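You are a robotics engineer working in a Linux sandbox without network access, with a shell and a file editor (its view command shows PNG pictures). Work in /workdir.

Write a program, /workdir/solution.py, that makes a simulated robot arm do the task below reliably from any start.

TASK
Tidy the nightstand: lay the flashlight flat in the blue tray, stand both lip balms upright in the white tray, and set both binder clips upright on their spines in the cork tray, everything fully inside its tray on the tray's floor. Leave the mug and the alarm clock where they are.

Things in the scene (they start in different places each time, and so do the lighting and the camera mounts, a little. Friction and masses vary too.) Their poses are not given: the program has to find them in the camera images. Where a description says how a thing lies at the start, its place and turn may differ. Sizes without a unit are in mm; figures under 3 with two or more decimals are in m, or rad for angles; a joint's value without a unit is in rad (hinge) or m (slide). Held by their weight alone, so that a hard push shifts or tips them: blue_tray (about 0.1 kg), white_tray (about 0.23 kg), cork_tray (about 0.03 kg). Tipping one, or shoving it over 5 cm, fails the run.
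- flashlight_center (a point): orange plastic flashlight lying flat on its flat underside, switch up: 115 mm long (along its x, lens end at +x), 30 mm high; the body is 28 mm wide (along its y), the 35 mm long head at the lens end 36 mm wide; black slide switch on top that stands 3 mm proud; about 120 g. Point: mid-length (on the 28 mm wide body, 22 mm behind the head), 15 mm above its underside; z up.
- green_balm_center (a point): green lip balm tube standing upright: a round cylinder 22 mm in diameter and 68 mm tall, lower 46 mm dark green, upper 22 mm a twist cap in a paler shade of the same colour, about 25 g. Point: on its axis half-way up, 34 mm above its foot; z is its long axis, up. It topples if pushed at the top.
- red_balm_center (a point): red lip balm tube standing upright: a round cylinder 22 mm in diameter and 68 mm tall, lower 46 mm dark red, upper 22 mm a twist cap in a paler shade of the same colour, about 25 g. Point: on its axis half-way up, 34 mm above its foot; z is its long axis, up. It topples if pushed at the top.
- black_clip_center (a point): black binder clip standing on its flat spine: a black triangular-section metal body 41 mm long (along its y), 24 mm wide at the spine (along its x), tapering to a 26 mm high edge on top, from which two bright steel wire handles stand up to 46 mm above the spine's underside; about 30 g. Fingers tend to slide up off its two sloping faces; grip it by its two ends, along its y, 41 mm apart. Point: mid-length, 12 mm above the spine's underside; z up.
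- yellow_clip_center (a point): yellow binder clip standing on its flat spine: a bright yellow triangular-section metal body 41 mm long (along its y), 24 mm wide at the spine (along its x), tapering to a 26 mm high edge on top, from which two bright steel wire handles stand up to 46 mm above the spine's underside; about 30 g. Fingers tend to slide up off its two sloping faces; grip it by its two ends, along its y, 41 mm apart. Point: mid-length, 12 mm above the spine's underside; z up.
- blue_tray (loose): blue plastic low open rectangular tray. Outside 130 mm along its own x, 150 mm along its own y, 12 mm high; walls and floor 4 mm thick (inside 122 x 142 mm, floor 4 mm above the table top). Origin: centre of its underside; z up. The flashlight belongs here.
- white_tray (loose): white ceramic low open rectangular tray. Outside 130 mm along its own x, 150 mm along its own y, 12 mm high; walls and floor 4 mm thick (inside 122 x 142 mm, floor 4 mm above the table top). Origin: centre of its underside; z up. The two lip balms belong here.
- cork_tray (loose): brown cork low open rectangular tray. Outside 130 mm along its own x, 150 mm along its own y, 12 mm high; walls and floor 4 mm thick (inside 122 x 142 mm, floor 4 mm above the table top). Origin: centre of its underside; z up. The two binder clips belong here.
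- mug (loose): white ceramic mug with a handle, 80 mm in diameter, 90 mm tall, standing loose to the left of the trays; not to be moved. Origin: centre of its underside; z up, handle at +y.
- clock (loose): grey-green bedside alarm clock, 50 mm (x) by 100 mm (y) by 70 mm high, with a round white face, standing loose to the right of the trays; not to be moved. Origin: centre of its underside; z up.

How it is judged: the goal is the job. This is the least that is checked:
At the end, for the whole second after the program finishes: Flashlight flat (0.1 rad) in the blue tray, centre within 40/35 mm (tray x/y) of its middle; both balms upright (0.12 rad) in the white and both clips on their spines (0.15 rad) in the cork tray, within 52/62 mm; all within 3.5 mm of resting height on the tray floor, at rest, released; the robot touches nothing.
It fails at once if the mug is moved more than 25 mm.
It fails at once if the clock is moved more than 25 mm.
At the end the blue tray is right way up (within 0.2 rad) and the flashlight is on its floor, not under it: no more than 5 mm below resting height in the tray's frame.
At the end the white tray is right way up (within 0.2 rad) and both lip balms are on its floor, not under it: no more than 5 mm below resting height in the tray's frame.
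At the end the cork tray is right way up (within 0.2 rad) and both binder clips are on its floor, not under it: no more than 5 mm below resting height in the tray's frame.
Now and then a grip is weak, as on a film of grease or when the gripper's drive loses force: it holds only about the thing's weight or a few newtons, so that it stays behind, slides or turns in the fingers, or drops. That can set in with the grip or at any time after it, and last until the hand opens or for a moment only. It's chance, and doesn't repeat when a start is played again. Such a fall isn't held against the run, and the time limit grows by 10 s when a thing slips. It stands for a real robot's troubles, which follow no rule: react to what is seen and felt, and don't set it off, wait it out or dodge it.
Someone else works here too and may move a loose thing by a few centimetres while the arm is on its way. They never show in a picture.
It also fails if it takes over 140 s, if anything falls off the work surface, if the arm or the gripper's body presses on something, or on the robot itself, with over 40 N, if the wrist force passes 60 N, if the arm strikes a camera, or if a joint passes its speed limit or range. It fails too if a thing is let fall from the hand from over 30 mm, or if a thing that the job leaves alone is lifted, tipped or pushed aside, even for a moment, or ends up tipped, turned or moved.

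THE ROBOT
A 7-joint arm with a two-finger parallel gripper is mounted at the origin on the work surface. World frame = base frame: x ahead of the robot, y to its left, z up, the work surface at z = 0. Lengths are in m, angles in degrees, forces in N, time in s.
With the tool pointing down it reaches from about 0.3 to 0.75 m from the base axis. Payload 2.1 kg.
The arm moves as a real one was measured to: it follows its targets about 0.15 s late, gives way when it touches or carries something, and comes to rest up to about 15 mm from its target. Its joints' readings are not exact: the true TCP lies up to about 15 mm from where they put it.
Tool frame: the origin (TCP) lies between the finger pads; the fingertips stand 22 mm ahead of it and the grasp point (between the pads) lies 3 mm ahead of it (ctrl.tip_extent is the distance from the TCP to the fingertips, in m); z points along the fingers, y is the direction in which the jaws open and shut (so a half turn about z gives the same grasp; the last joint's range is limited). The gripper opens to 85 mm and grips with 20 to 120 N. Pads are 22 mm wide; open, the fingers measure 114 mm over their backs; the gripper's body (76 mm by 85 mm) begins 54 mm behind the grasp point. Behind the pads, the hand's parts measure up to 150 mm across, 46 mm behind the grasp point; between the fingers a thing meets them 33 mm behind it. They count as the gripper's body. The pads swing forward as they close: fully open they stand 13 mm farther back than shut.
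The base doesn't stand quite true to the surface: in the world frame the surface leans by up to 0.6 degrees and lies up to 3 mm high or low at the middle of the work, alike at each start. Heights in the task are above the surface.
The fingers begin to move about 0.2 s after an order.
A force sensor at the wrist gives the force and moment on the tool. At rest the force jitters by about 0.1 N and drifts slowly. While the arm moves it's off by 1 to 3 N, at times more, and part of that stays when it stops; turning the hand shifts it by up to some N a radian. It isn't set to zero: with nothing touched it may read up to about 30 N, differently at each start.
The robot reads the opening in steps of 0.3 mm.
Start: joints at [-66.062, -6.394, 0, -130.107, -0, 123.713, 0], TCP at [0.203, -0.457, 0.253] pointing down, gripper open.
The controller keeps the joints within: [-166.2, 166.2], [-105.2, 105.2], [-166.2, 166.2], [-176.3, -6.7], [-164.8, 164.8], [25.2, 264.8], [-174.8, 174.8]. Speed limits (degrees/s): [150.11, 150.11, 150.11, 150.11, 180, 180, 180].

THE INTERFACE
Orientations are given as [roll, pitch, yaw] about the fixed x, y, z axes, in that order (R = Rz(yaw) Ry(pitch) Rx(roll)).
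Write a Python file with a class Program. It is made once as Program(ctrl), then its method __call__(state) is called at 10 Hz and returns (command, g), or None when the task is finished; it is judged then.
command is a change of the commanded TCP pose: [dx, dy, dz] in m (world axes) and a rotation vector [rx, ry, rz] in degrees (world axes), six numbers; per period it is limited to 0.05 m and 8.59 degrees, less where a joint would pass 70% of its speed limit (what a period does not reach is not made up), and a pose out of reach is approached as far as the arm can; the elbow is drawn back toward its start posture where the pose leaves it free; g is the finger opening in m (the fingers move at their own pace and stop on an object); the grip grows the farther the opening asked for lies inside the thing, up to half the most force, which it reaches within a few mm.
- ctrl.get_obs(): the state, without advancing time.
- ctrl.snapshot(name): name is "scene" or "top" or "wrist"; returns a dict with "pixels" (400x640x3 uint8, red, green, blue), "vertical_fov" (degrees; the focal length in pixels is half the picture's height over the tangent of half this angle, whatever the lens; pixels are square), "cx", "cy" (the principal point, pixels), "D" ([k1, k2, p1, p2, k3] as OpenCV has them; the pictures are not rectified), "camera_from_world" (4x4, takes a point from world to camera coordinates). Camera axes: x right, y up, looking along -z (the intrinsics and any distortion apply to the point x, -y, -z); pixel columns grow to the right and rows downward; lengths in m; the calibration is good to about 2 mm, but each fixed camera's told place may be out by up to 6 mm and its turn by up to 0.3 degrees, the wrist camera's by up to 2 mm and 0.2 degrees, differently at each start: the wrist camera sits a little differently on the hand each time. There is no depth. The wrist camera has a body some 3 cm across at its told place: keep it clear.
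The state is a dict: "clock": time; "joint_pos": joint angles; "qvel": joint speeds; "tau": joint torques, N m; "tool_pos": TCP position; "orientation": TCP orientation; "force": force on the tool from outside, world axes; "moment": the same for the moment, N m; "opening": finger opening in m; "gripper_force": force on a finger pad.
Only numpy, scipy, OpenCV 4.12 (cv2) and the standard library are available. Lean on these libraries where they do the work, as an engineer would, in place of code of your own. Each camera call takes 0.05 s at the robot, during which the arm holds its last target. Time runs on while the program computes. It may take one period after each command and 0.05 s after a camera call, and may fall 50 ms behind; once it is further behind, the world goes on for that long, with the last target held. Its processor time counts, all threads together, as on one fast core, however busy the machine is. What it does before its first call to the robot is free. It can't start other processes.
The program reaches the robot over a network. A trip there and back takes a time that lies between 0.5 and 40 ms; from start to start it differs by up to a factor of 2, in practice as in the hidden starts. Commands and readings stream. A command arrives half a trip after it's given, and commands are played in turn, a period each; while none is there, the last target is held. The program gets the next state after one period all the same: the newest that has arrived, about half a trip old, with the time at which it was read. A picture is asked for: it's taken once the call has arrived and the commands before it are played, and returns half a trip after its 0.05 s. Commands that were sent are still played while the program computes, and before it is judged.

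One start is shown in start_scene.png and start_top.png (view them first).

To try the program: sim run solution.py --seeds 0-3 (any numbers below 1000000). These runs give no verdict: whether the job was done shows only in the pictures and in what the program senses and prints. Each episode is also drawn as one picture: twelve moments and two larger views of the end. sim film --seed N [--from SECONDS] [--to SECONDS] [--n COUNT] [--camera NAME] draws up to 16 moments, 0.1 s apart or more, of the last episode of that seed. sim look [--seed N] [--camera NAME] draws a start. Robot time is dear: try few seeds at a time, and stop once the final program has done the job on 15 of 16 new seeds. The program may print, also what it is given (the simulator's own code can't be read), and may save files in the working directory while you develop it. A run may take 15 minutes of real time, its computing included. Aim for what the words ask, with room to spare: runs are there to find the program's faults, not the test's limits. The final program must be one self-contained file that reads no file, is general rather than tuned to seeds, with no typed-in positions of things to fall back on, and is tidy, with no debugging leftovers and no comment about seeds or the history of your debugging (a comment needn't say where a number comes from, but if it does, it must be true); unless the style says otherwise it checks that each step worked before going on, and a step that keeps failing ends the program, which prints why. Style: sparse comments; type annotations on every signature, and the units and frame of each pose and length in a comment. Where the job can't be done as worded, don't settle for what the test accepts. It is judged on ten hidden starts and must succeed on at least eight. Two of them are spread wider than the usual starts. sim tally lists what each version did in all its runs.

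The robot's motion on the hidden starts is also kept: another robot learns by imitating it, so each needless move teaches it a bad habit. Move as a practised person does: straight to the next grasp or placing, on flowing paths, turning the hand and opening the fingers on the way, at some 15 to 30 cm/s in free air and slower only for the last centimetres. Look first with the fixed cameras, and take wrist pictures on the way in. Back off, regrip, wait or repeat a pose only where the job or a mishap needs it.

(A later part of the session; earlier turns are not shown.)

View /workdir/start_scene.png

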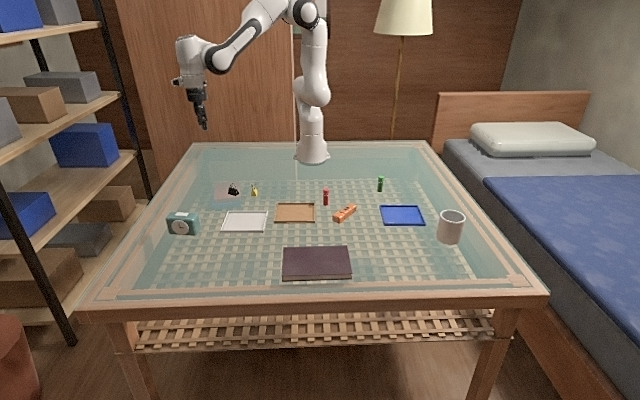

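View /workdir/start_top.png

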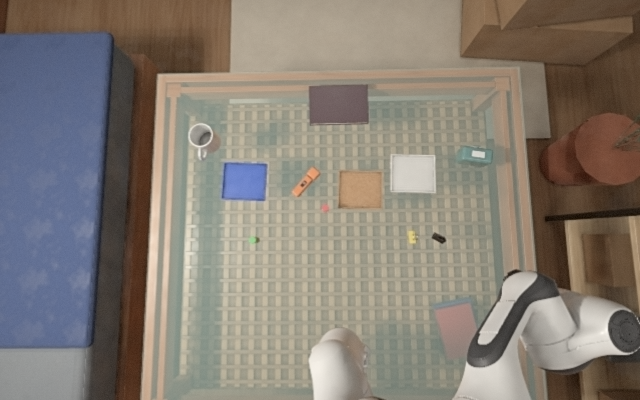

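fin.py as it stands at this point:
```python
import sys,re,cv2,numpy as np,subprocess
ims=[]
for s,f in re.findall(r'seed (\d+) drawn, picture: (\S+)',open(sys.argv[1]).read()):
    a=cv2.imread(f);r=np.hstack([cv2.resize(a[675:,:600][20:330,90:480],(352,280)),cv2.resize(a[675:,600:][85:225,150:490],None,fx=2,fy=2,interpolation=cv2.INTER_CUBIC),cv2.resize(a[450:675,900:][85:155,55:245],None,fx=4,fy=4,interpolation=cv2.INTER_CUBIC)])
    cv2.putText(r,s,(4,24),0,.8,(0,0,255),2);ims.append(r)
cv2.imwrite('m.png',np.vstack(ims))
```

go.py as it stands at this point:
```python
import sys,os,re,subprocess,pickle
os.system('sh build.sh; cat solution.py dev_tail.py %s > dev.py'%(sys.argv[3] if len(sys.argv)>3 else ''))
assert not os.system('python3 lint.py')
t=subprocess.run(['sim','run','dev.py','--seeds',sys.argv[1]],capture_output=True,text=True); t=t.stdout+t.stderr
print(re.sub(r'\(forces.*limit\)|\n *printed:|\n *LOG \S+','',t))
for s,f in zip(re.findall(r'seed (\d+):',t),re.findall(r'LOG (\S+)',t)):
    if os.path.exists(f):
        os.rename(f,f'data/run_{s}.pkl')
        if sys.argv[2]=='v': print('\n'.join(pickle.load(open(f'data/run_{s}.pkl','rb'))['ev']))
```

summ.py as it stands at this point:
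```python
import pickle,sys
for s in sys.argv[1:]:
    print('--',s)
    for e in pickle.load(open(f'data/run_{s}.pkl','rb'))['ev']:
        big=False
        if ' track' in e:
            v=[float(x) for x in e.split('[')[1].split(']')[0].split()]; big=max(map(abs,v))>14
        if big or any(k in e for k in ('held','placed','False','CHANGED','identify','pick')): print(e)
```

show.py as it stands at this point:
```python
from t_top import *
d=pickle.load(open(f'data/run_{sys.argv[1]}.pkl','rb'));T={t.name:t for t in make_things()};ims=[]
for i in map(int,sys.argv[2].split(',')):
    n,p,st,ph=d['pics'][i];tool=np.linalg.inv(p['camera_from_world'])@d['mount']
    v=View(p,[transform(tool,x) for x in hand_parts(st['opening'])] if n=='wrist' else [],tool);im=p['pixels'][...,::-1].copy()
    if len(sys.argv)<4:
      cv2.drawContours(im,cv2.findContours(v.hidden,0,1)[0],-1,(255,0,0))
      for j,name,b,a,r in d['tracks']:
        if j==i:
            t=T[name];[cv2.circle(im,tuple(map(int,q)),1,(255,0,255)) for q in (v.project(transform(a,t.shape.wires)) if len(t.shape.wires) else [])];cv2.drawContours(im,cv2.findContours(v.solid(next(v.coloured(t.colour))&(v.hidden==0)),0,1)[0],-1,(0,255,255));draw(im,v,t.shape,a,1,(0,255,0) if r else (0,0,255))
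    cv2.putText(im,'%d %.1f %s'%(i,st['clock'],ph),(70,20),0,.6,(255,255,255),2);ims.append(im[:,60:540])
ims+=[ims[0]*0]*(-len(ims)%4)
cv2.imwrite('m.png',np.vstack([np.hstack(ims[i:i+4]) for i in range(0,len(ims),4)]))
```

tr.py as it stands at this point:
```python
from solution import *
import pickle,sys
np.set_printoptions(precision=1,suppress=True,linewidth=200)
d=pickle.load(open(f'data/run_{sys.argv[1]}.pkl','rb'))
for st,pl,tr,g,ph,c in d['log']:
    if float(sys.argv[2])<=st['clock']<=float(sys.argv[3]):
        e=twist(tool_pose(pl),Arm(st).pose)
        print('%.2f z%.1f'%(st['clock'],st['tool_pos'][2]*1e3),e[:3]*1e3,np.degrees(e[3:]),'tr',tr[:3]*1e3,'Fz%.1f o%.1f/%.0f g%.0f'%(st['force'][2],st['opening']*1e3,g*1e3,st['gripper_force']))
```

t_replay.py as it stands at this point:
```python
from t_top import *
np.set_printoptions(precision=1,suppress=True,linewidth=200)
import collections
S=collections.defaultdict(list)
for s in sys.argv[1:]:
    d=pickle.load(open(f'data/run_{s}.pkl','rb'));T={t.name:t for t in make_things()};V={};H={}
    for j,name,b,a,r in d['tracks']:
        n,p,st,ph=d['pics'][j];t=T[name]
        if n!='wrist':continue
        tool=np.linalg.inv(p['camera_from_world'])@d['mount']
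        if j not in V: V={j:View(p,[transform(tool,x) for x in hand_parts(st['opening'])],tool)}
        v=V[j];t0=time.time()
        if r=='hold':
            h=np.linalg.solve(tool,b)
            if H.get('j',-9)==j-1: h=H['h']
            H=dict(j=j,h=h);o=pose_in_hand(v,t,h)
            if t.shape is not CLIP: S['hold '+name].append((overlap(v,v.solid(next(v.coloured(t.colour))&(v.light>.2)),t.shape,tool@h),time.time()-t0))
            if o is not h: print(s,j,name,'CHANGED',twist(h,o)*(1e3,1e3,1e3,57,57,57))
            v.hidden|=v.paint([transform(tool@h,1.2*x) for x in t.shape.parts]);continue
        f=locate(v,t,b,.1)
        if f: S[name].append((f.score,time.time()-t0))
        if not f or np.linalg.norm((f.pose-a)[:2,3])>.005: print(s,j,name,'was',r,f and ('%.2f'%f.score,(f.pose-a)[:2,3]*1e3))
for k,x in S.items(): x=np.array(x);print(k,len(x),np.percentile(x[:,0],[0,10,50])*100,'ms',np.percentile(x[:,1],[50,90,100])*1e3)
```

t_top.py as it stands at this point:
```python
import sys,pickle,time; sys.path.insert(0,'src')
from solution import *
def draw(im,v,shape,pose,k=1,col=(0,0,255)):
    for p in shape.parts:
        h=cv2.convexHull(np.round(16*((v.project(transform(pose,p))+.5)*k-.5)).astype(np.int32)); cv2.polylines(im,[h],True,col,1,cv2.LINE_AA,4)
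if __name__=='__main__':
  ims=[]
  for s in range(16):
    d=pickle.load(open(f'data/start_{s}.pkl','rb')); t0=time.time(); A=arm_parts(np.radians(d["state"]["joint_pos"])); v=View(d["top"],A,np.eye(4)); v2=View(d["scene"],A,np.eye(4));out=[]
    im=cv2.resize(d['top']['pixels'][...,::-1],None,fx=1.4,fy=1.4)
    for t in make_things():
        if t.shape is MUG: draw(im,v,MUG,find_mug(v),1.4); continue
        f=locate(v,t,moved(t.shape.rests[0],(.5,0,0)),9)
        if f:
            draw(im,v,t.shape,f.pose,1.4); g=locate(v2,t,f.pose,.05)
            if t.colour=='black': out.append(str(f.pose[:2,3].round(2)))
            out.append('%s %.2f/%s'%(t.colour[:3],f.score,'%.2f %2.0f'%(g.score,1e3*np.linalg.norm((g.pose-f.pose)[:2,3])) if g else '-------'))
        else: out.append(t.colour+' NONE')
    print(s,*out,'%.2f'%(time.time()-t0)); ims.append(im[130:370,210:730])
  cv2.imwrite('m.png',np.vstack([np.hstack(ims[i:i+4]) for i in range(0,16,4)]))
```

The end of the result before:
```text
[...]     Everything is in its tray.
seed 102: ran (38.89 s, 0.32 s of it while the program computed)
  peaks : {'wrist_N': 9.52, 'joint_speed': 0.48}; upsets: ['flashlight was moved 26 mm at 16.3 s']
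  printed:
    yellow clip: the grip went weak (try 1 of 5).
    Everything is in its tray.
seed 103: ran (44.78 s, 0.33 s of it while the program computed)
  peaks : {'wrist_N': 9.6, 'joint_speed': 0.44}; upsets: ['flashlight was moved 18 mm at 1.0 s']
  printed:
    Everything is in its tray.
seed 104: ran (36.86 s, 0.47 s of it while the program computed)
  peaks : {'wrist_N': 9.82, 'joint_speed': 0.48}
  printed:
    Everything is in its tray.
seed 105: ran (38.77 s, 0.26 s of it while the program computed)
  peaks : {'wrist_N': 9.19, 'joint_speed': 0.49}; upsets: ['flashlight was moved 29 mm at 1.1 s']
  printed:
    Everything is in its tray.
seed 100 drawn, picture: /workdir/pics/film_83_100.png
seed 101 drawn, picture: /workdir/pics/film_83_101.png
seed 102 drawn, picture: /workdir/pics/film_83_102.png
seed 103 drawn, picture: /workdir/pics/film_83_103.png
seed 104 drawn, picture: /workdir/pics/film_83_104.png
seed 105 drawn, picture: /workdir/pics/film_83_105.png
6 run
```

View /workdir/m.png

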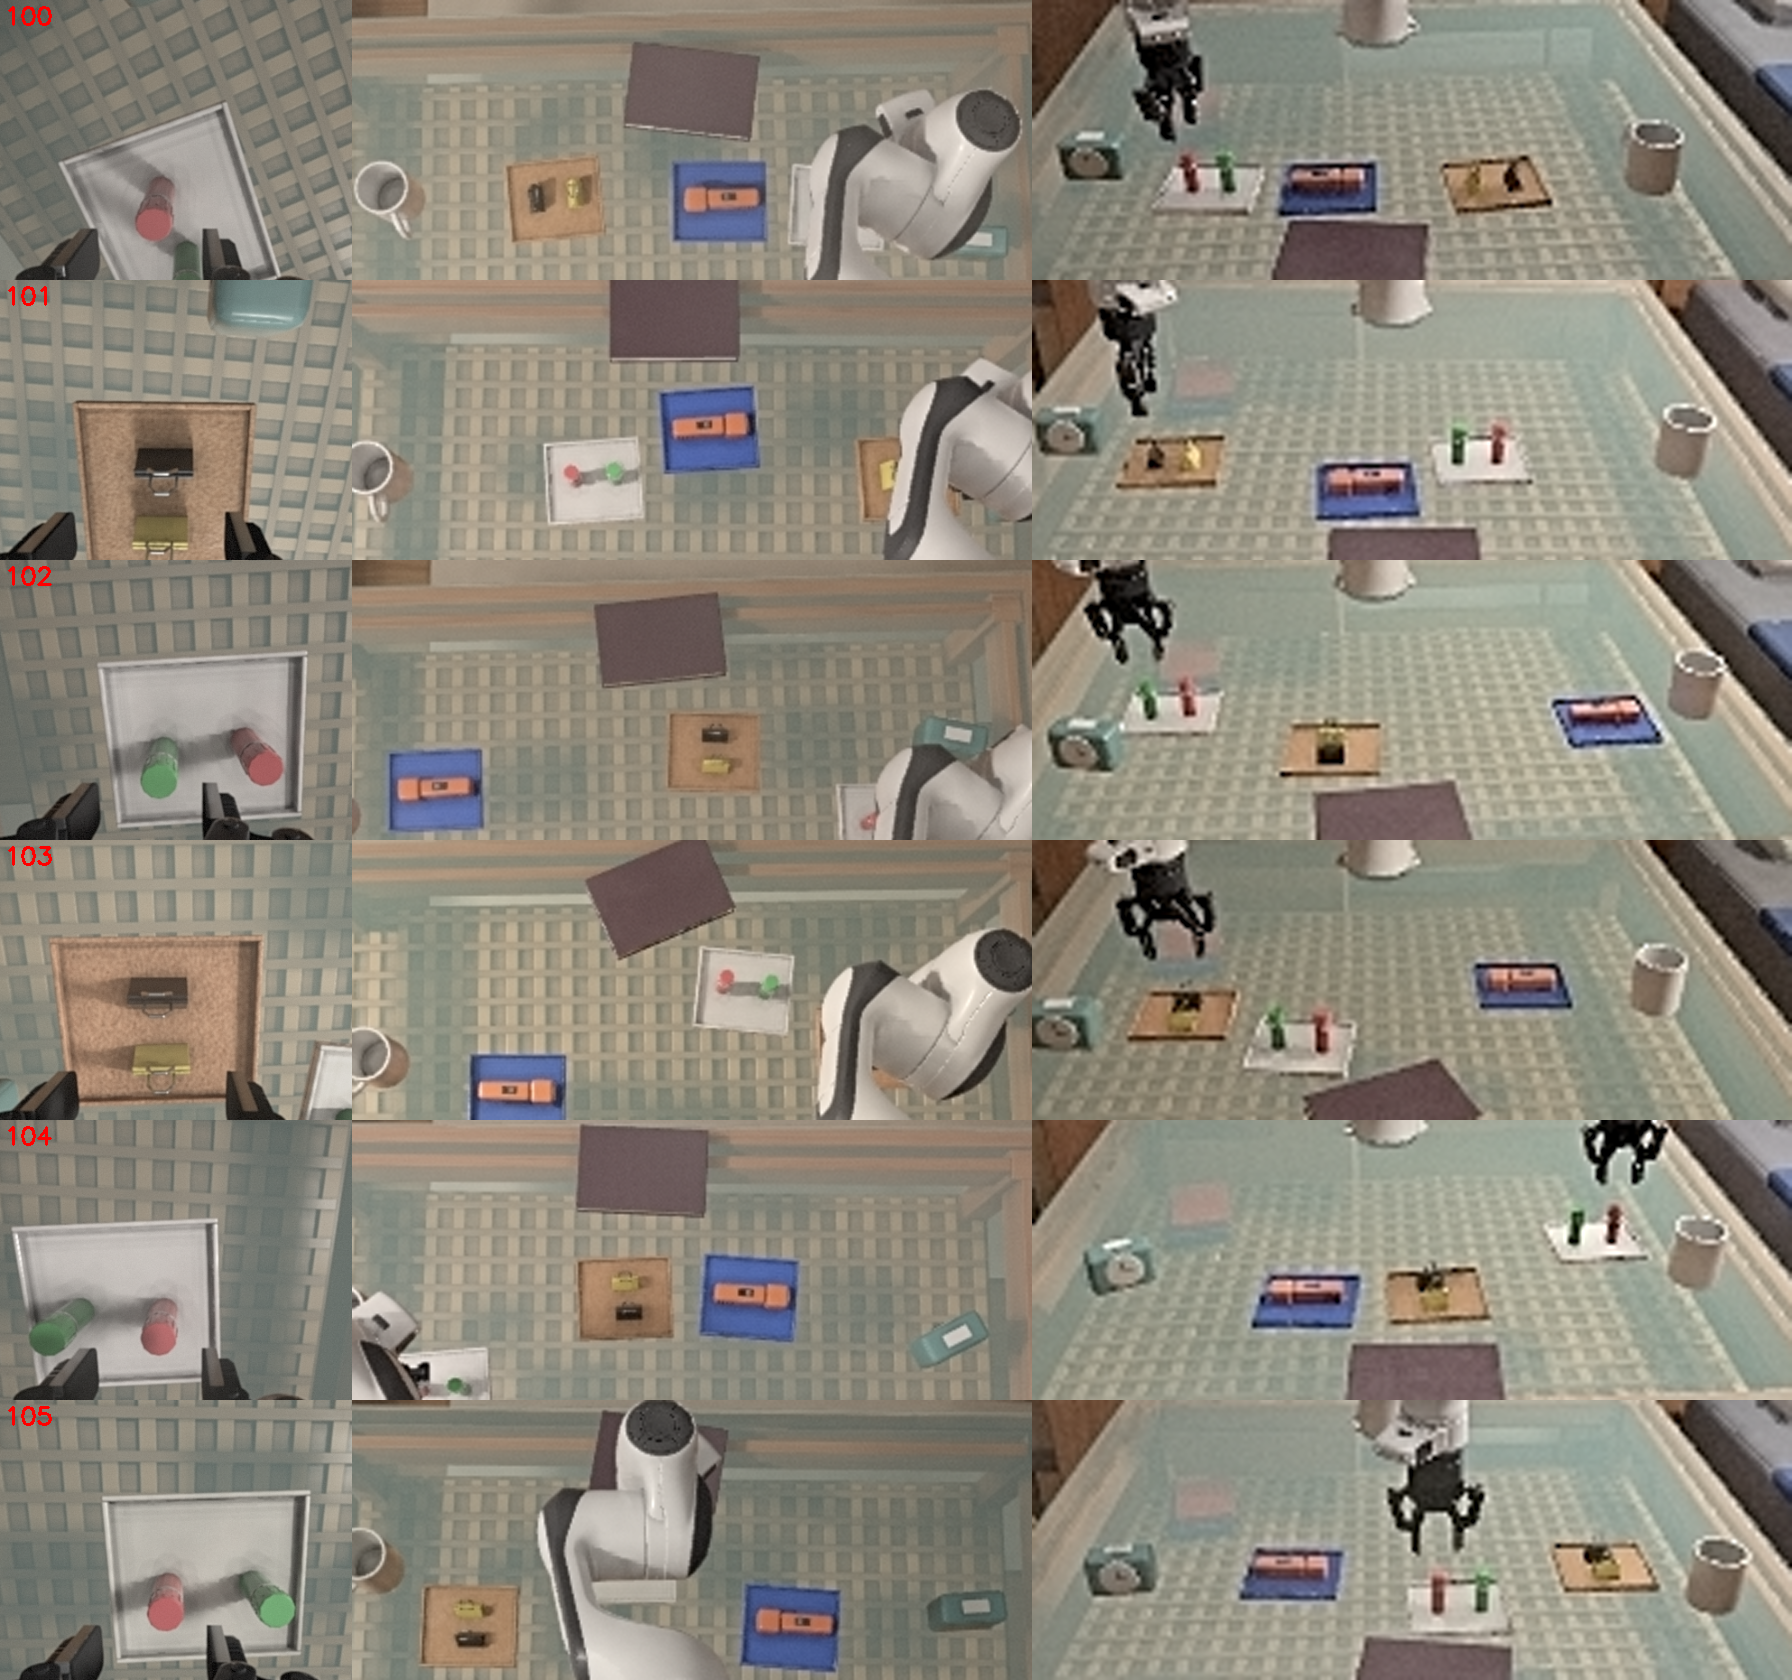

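```bash
cd /workdir; sim run solution.py --seeds 106-110 | sed 's/(forces.*limit)//' | tee f2.txt | grep -v 'drawn\|printed'; python3 fin.py f2.txt
```

View /workdir/m.png

```text
seed 106: ran (57.13 s, 2.26 s of it while the program computed)
  peaks : {'wrist_N': 8.05, 'joint_speed': 0.45}
    green balm: it does not look right in its tray (try 1 of 5).
    flashlight: it slipped out of the fingers (try 1 of 5).
    green balm: it does not look right in its tray (try 2 of 5).
    Everything is in its tray.
seed 107: ran (37.43 s, 0.19 s of it while the program computed)
  peaks : {'wrist_N': 8.97, 'joint_speed': 0.5}
    Everything is in its tray.
seed 108: ran (45.2 s, 0.53 s of it while the program computed)
  peaks : {'wrist_N': 38.52, 'joint_speed': 0.61}; upsets: ['flashlight was moved 27 mm at 1.8 s']
    yellow clip: the fingers met something on the way in (try 1 of 5).
    Everything is in its tray.
seed 109: ran (35.96 s, 0.19 s of it while the program computed)
  peaks : {'wrist_N': 9.09, 'joint_speed': 0.47}
    Everything is in its tray.
seed 110: ran (38.42 s, 0.37 s of it while the program computed)
  peaks : {'wrist_N': 9.64, 'joint_speed': 0.37}
    Everything is in its tray.
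5 run
```

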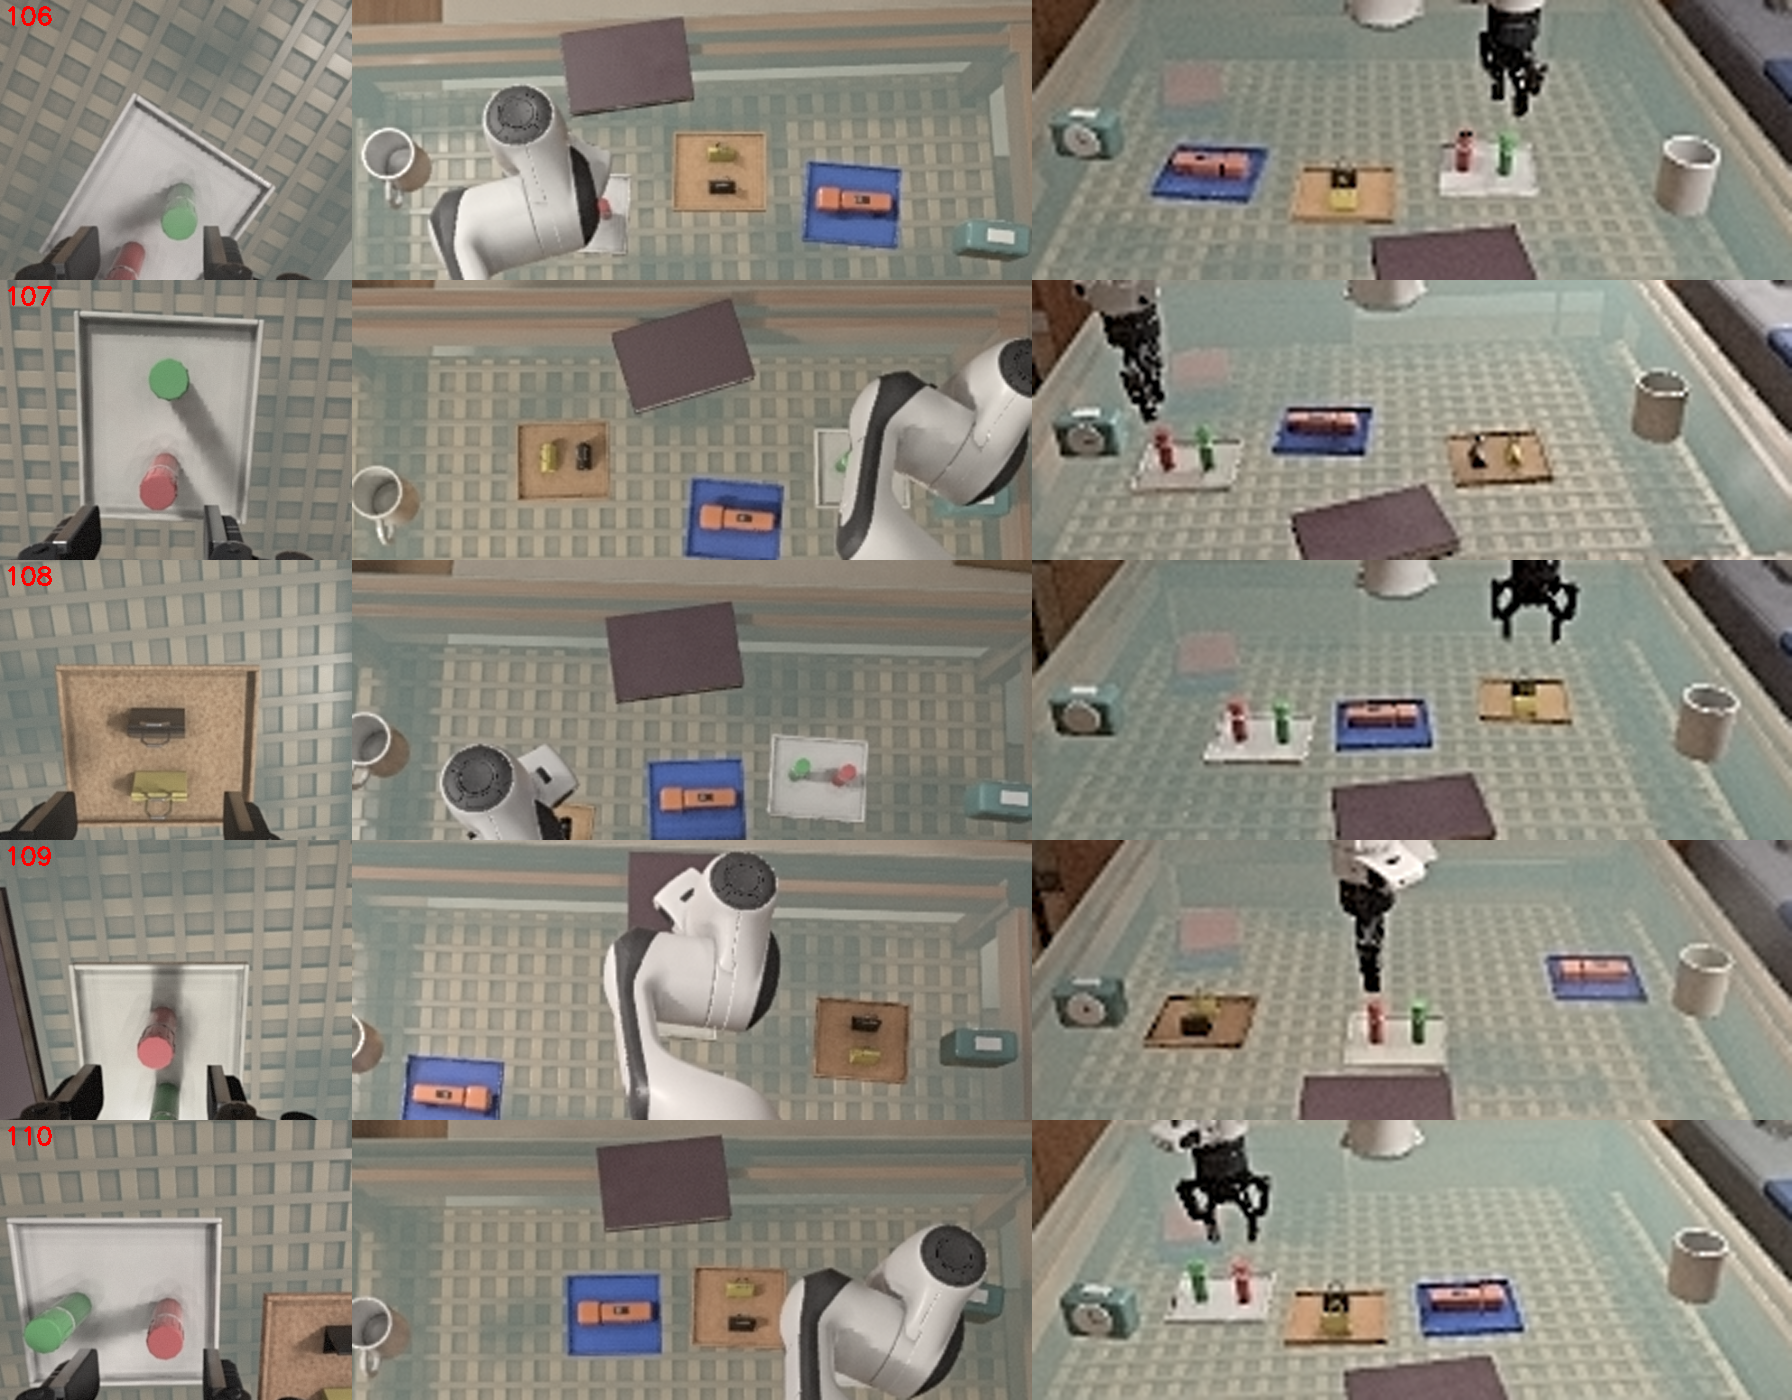

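```bash
cd /workdir; python3 go.py 106,108 q; python3 summ.py 106;  python3 -c "
import pickle
print('\n'.join(e for e in pickle.load(open('data/run_108.pkl','rb'))['ev'] if 24<float(e.split()[0])))
print('\n'.join(e for e in pickle.load(open('data/run_106.pkl','rb'))['ev'] if 'green' in e or 'white' in e))"
```

```text
seed 106: ran (38.29 s, 0.36 s of it while the program computed)
  peaks : {'wrist_N': 7.97, 'joint_speed': 0.42}
    Everything is in its tray.
seed 108: ran (48.65 s, 0.71 s of it while the program computed)
  peaks : {'wrist_N': 23.73, 'joint_speed': 0.61}; upsets: ['flashlight was moved 27 mm at 1.8 s']
    flashlight: it slipped out of the fingers (try 1 of 5).
    yellow clip: the fingers met something on the way in (try 1 of 5).
    Everything is in its tray.
seed 106 drawn, picture: /workdir/pics/film_90_106.png
seed 108 drawn, picture: /workdir/pics/film_90_108.png
2 run

-- 106
0.1 pick red balm
4.0   held [-2.6  0.  15.5] open 20.3 F 59 yaw,pitch [-66.1   0. ] room [24.3]
8.0   placed [  1.5 -35.4  34.9] under 2.5 yaw,pitch [-66.1   0.6] room [18.4]
8.0 pick green balm
11.5   held [ 0.1  0.  15.4] open 20.3 F 59 yaw,pitch [-66.1   0. ] room [50.5]
14.8   placed [-0.3 33.5 37.8] under 6.4 yaw,pitch [-66.1   0.1] room [21.1]
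14.8 pick flashlight
18.3   held [ 0.1  0.  14.2] open 27.1 F 60 yaw,pitch [7.5 0. ] room [21.7]
22.4   placed [ 0.8  2.6 25.2] under 12.5 yaw,pitch [-95.7   0.4] room [21.8]
22.4 pick black clip
26.0   held [-2.7  0.  16.8] open 39.3 F 61 yaw,pitch [-19.   0.] room [51.2]
26.9   track 23 cork tray False [0. 0. 0.] dyaw 0.0 under 0.4 tcpz 126
28.8   placed [-28.1  -1.1  17.9] under 6.2 yaw,pitch [-0.7  0.2] room [25.4]
28.8 pick yellow clip
32.0   held [-2.6  0.  16.7] open 39.3 F 60 yaw,pitch [6.5 0. ] room [48.1]
35.3   placed [25.6  0.2 16.6] under 7.9 yaw,pitch [-1.6  0.2] room [21.3]
24.4   held [ 1.7  0.  14.7] open 27.1 F 60 yaw,pitch [-70.8   0. ] room [50.5]
24.4 put flashlight
25.6   hold 22 
25.6   track 22 blue tray 0.99 n1 [-3.9  0.   0. ] dyaw 1.0 under 0.8 tcpz 121
25.7   track 22 red balm 0.83 n1 [-7.7  0.6 -0.1] dyaw 17.0 under 0.7 tcpz 121
26.0   hold 23 
26.0   track 23 blue tray 0.95 n2 [1.  0.6 1.1] dyaw -0.3 under 1.9 tcpz 100
27.1   placed [-0.1 -0.3 25.3] under 12.2 yaw,pitch [-85.5   0. ] room [21.9]
27.1 pick red balm
27.8   track 24 flashlight 0.91 n1 [ 1.4 -2.9 -2.3] dyaw -0.1 under 9.9 tcpz 78
28.3   track 25 red balm 0.86 n1 [ 1.1 -1.5 -0.1] dyaw -24.2 under 0.7 tcpz 139
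28.7   track 26 red balm 0.87 n2 [0.4 4.8 1.6] dyaw 10.4 under 2.2 tcpz 125
29.0   track 27 red balm 0.88 n3 [0.2 0.6 0.5] dyaw -5.5 under 2.8 tcpz 91
30.1   held [-0.   0.  15.4] open 20.3 F 59 yaw,pitch [-85.5   0. ] room [44.8]
30.1 put red balm
31.6   hold 28 
31.6   track 28 white tray 0.85 n1 [-0.6 -2.3  6.5] dyaw 0.4 under 7.6 tcpz 133
31.8   track 28 green balm 0.92 n1 [-1.6  1.1 -0.2] dyaw -11.0 under 11.5 tcpz 133
32.2   hold 29 
32.2   track 29 white tray 0.99 n2 [-3.5 -1.3 -4.3] dyaw -0.3 under 3.3 tcpz 124
33.6   placed [  2.9 -32.5  41.8] under 11.1 yaw,pitch [-85.5  -0.1] room [25.]
33.6 pick yellow clip
34.3   track 30 green balm 0.90 n1 [ 2.   0.9 -0.3] dyaw 9.7 under 6.9 tcpz 98
34.4   track 30 red balm 0.90 n1 [-0.5  1.  -0.3] dyaw -19.6 under 10.9 tcpz 98
35.4   track 31 yellow clip 0.82 n1 [-2.7 -0.5  0. ] dyaw 8.0 under 1.1 tcpz 149
35.5   track 31 white tray 0.83 n1 [0.8 0.3 3.5] dyaw 0.4 under 4.7 tcpz 149
35.7   track 32 yellow clip 0.90 n2 [-0.8  5.   0.2] dyaw -0.1 under 1.3 tcpz 117
35.8   track 31 red balm 0.92 n1 [-1.9  1.8 -0. ] dyaw -3.7 under 8.6 tcpz 149
36.2   track 33 yellow clip 0.94 n3 [-0.3  2.4  2.9] dyaw 0.2 under 4.2 tcpz 65
38.2   identify 34 yellow clip True up True [-2.6 -5.8 -3.1] mark 0.77
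38.5   identify 35 yellow clip True up True [0. 0. 0.] mark 0.74
38.5 pick yellow clip
39.2   track 36 yellow clip 0.82 n1 [-0.2 -0.3 -0.2] dyaw -0.9 under 0.9 tcpz 146
39.6   track 37 yellow clip 0.91 n2 [2.2 4.5 1.6] dyaw 0.4 under 2.6 tcpz 115
40.1   track 38 yellow clip 0.93 n3 [1.6 1.4 1.6] dyaw 0.2 under 4.1 tcpz 67
41.1   held [-3.1  0.  20.4] open 39.0 F 62 yaw,pitch [ 4.  17.2] room [1.2]
41.1 put yellow clip
43.7   hold 39 
43.7   track 39 cork tray 0.92 n1 [-5.3  3.6 -9.4] dyaw 0.6 under -7.4 tcpz 123
43.8   track 39 black clip 0.86 n1 [ 3.7  0.1 -0.1] dyaw -1.7 under -3.5 tcpz 123
44.2   hold 40 
44.2   track 40 cork tray 0.90 n2 [ 1.1 -0.2  3.7] dyaw -0.3 under -3.7 tcpz 104
45.7   placed [27.6  0.6 18.9] under 3.2 yaw,pitch [-4.1 17.6] room [17.7]
47.2   track 41 black clip 0.82 n1 [ 1.8 -5.8  0. ] dyaw 0.5 under 0.2 tcpz 137
47.2   track 41 yellow clip 0.89 n1 [ 5.3 -5.   0.3] dyaw -1.2 under 3.5 tcpz 137
5.8   track 5 white tray 0.98 n1 [ 4.3 -1.2  0. ] dyaw 1.1 under 0.5 tcpz 139
6.1   track 6 white tray 0.99 n2 [1.7 0.3 1.1] dyaw -0.1 under 1.6 tcpz 126
8.0 pick green balm
9.6   track 8 green balm 0.87 n1 [4.7 2.2 0. ] dyaw 45.5 under 0.5 tcpz 143
10.0   track 9 green balm 0.80 n2 [-0.2  4.3 -0.9] dyaw -9.3 under -0.5 tcpz 126
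10.4   track 10 green balm 0.81 n3 [-0.4  0.5  0.1] dyaw -0.9 under -0.4 tcpz 91
11.5 put green balm
12.8   track 11 white tray 0.98 n1 [4.1 1.9 4.2] dyaw -0.3 under 4.3 tcpz 134
13.2   track 12 white tray 0.98 n2 [-2.1 -2.1 -1.6] dyaw 0.1 under 2.6 tcpz 120
15.5   track 13 green balm 0.86 n1 [ 1.1 -1.5 -0.1] dyaw 25.3 under 6.4 tcpz 92
```

```bash
cd /workdir; python3 show.py 108 31,32,33,38; cp m.png a.png; python3 show.py 106 12,13,14,10; python3 -c "
import cv2,numpy as np
cv2.imwrite('m.png',np.vstack([cv2.imread(x+'.png') for x in 'am']))"; python3 tr.py 108 35.7 37.2; sim film --seed 108 --from 36.3 --to 37.0 --n 8 --camera wrist; cp $(ls -t pics/*.png|head -1) a.png; python3 t_replay.py 106 | grep green
```

View /workdir/m.png

View /workdir/a.png

View /workdir/pics/film_88_106.png

```text
35.73 z91.7 [-16.7   4.3  27.8] [ 0.2  0.7 -1.9] tr [2.6 2.8 2.1] Fz-7.7 o57.0/57 g0
35.83 z82.9 [-16.8   1.5  27.4] [ 0.1  0.4 -0.8] tr [4.9 1.9 2.1] Fz-6.0 o57.0/57 g0
35.93 z76.4 [-14.    1.6  27.6] [ 0.1  0.2 -0. ] tr [5.2 0.8 1.9] Fz-6.4 o57.0/57 g0
36.03 z68.2 [-10.2   3.   24.9] [ 0.2 -0.   0.5] tr [ 5.3 -0.4  1.5] Fz-6.3 o57.0/57 g0
36.22 z53.0 [-2.4  3.6 12.3] [ 0.4 -0.4  0.5] tr [ 4.9 -1.7  1.1] Fz-7.1 o57.0/57 g0
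36.32 z51.7 [-0.3  1.  13.8] [ 0.2 -0.8  0.4] tr [ 4.  -2.1 -0.2] Fz-4.2 o57.0/57 g1
36.42 z51.1 [2.4 0.1 7.4] [ 0.1 -0.7  0.4] tr [ 3.4 -2.1 -2.1] Fz0.1 o57.0/57 g4
36.52 z50.7 [ 6.5  0.  -4.5] [-0.1 -0.6  0.5] tr [ 3.1 -2.1 -4.2] Fz2.2 o57.0/57 g4
36.62 z50.4 [ 12.    0.2 -21.9] [-0.3 -0.5  0.6] tr [ 2.9 -1.9 -7.4] Fz3.0 o57.0/57 g5
36.72 z50.7 [ 18.7   0.4 -43. ] [-0.4 -0.5  0.6] tr [ 2.1 -1.7 -7.7] Fz-0.8 o57.0/57 g3
36.82 z52.0 [ 22.4  -0.5 -56.9] [-0.4 -1.7  0.6] tr [ 0.9 -1.4 -7.3] Fz-7.4 o57.0/57 g0
36.92 z58.7 [ 20.7  -4.5 -57.4] [-0.2 -5.4  0.2] tr [-0.4 -0.6 -6.9] Fz-8.5 o57.0/57 g0
37.02 z75.8 [ 17.2  -9.1 -46.2] [-0.  -8.2  0.1] tr [-2.2  0.9 -6.3] Fz-7.2 o57.0/57 g0
37.12 z95.5 [ 10.9  -8.6 -31.1] [ 0.7 -9.2  0.2] tr [-4.6  2.9 -5.4] Fz-5.1 o57.0/57 g0
picture: /workdir/pics/part_1_108.png
green balm 4 [79.9 80.2 83.7] ms [31.8 60.4 65.8]
hold green balm 2 [75.  76.1 80.6] ms [ 8.3 13.1 14.3]
```

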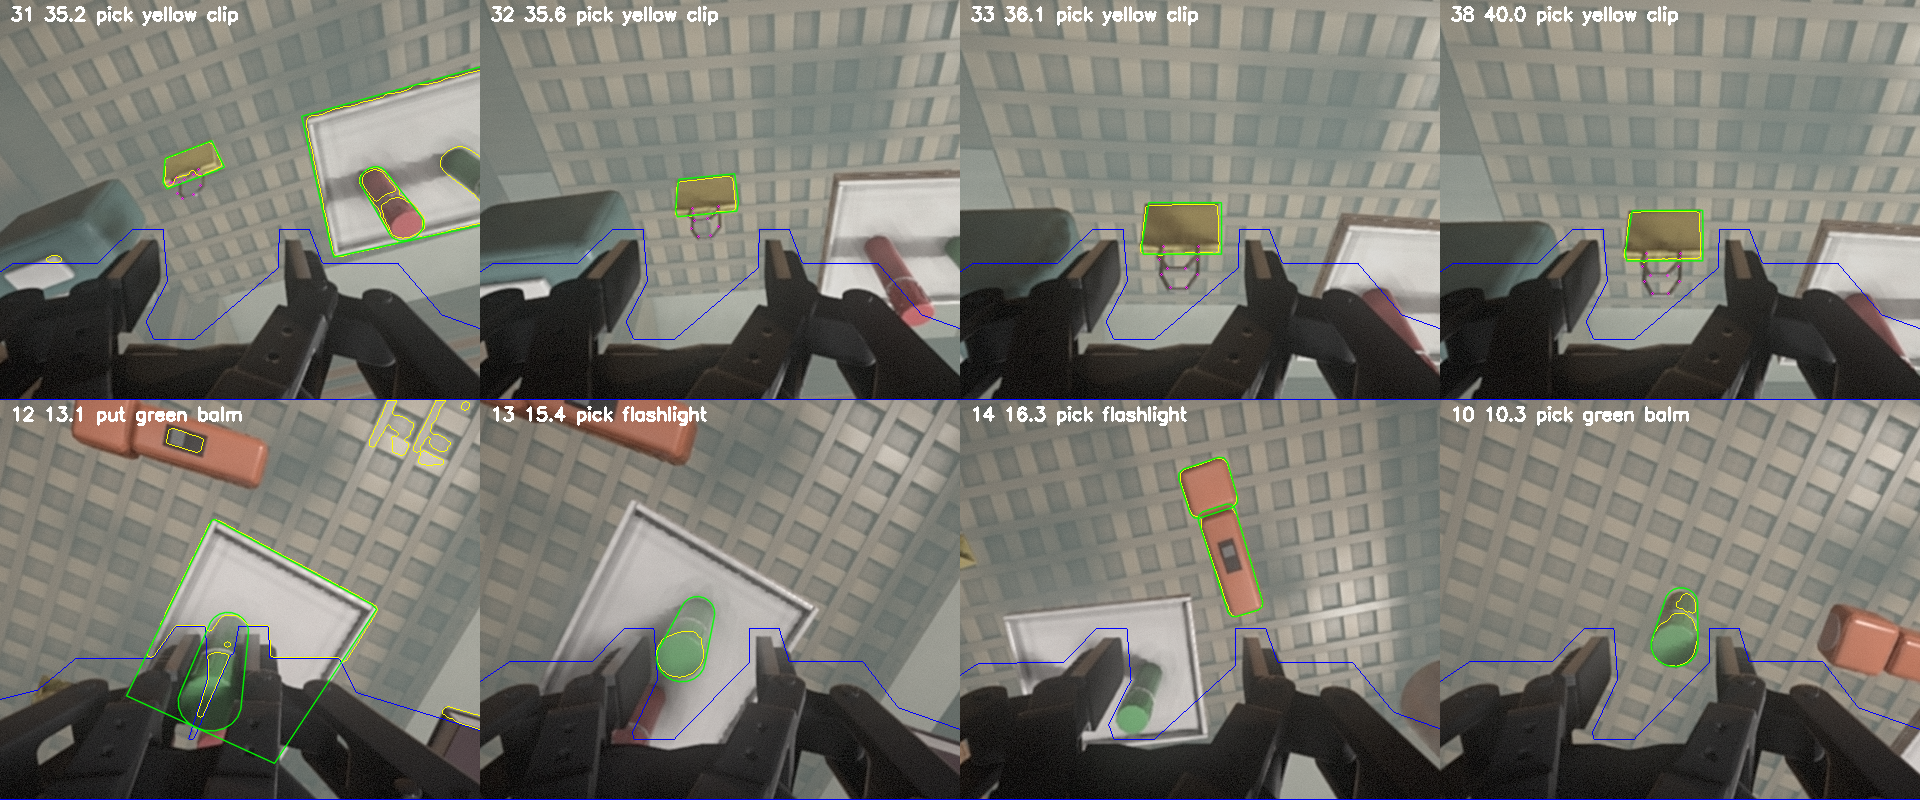

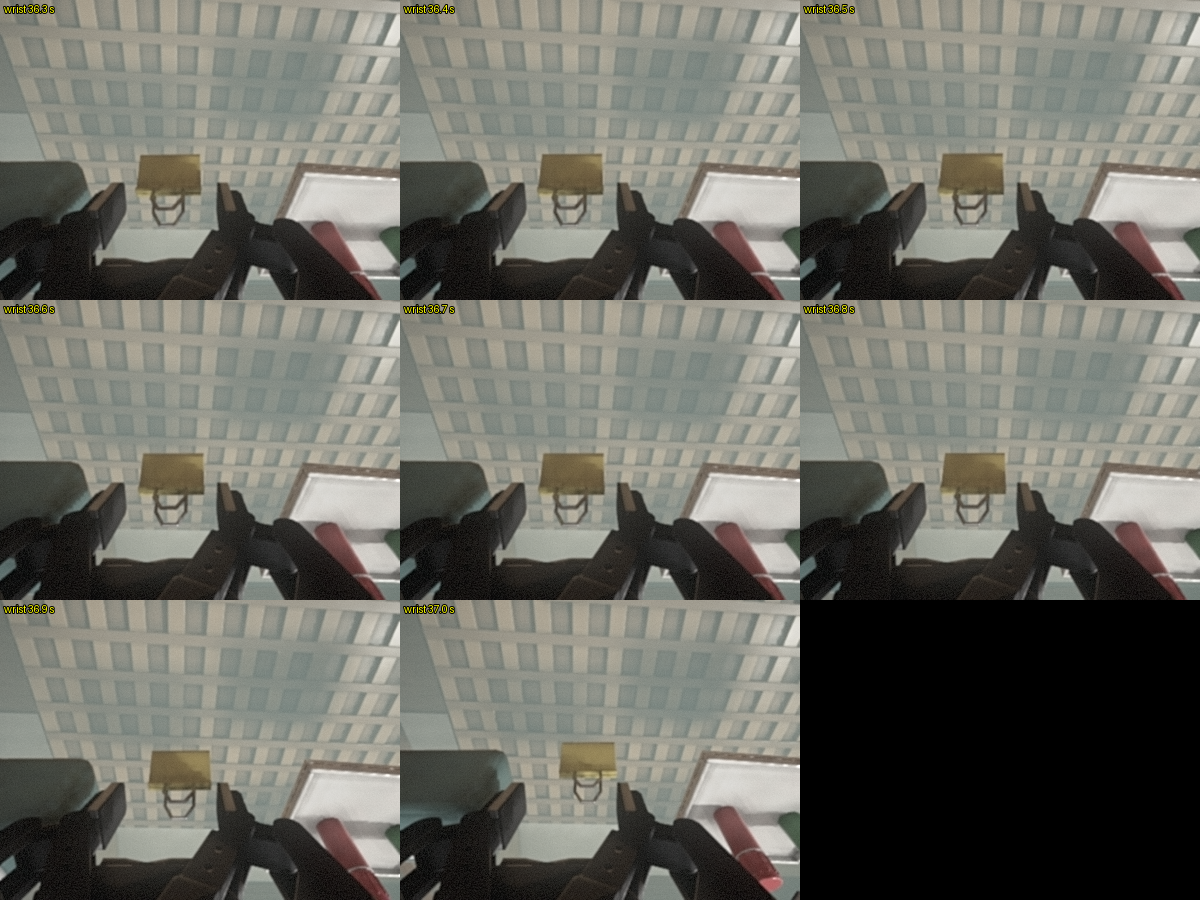

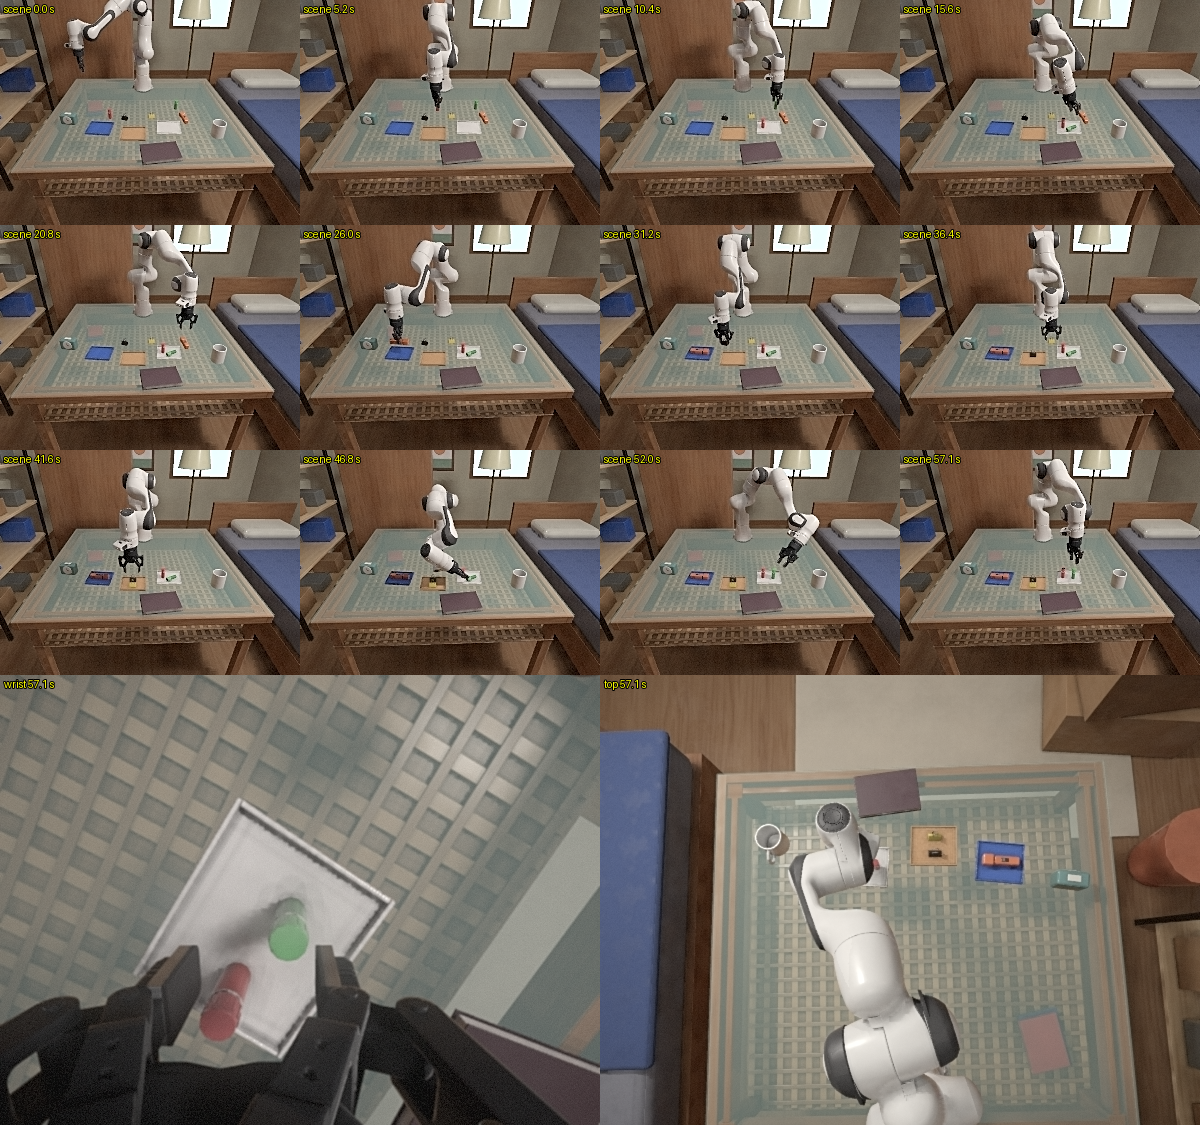

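```bash
cd /workdir; cat > t_clk.py <<'E'
from t_top import *
np.set_printoptions(precision=1,suppress=True,linewidth=200)
ims=[]
for s,i in ((108,31),(108,32),(108,35),(108,33),(3,2),(3,3),(9,15),(14,37)):
    d=pickle.load(open(f'data/run_{s}.pkl','rb'));n,p,st,ph=d['pics'][i];tool=np.linalg.inv(p['camera_from_world'])@d['mount']
    v=View(p,[transform(tool,x) for x in hand_parts(st['opening'])],tool);im=(255*(p['pixels'][...,::-1]/255)**.7).astype(np.uint8).copy()
    t=make_things()[3];P=d['final']['clock'];draw(im,v,CLOCK,P);f=locate(v,t,P,.05)
    cv2.drawContours(im,cv2.findContours(v.solid(next(v.coloured('teal'))&(v.hidden==0)),0,1)[0],-1,(0,255,255))
    if f: draw(im,v,CLOCK,f.pose,1,(0,255,0));print(s,i,f.score,(f.pose-P)[:3,3]*1e3,yaw_between(P,f.pose)*57)
    for q in v.project(transform(tool,hand_points(st['opening']))).clip(-999,999): cv2.circle(im,tuple(map(int,q)),2,(255,0,255))
    ims.append(im)
d=pickle.load(open('data/run_108.pkl','rb'));p=d['pics'][1][1];v=View(p,[],np.eye(4));f=locate(v,t,CLOCK.rests[0],9)
im=cv2.resize(p['pixels'][...,::-1],None,fx=6,fy=6,interpolation=cv2.INTER_CUBIC);draw(im,v,CLOCK,f.pose,6);c=(v.project(f.pose[None,:3,3])[0]*6).astype(int);ims.append(im[c[1]-200:c[1]+200,c[0]-320:c[0]+320])
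cv2.imwrite('m.png',np.vstack([np.hstack(ims[i:i+3]) for i in (0,3,6)]))
E
python3 t_clk.py
```

View /workdir/m.png

```text
108 31 0.9357235142118863 [-1.5 -4.3  0.3] -0.9328199264112921
108 32 0.9610506431591257 [ 0.2 -3.2  0.6] 0.43521185359537246
108 35 0.9525238744884038 [  0.3 -11.5   0.1] -0.3862997291447251
108 33 0.9718860886179601 [2.4 1.1 0. ] 0.4398487841173082
14 37 0.9068413391557496 [ 15.1 -20.9   0.1] -5.8023903983377485
```

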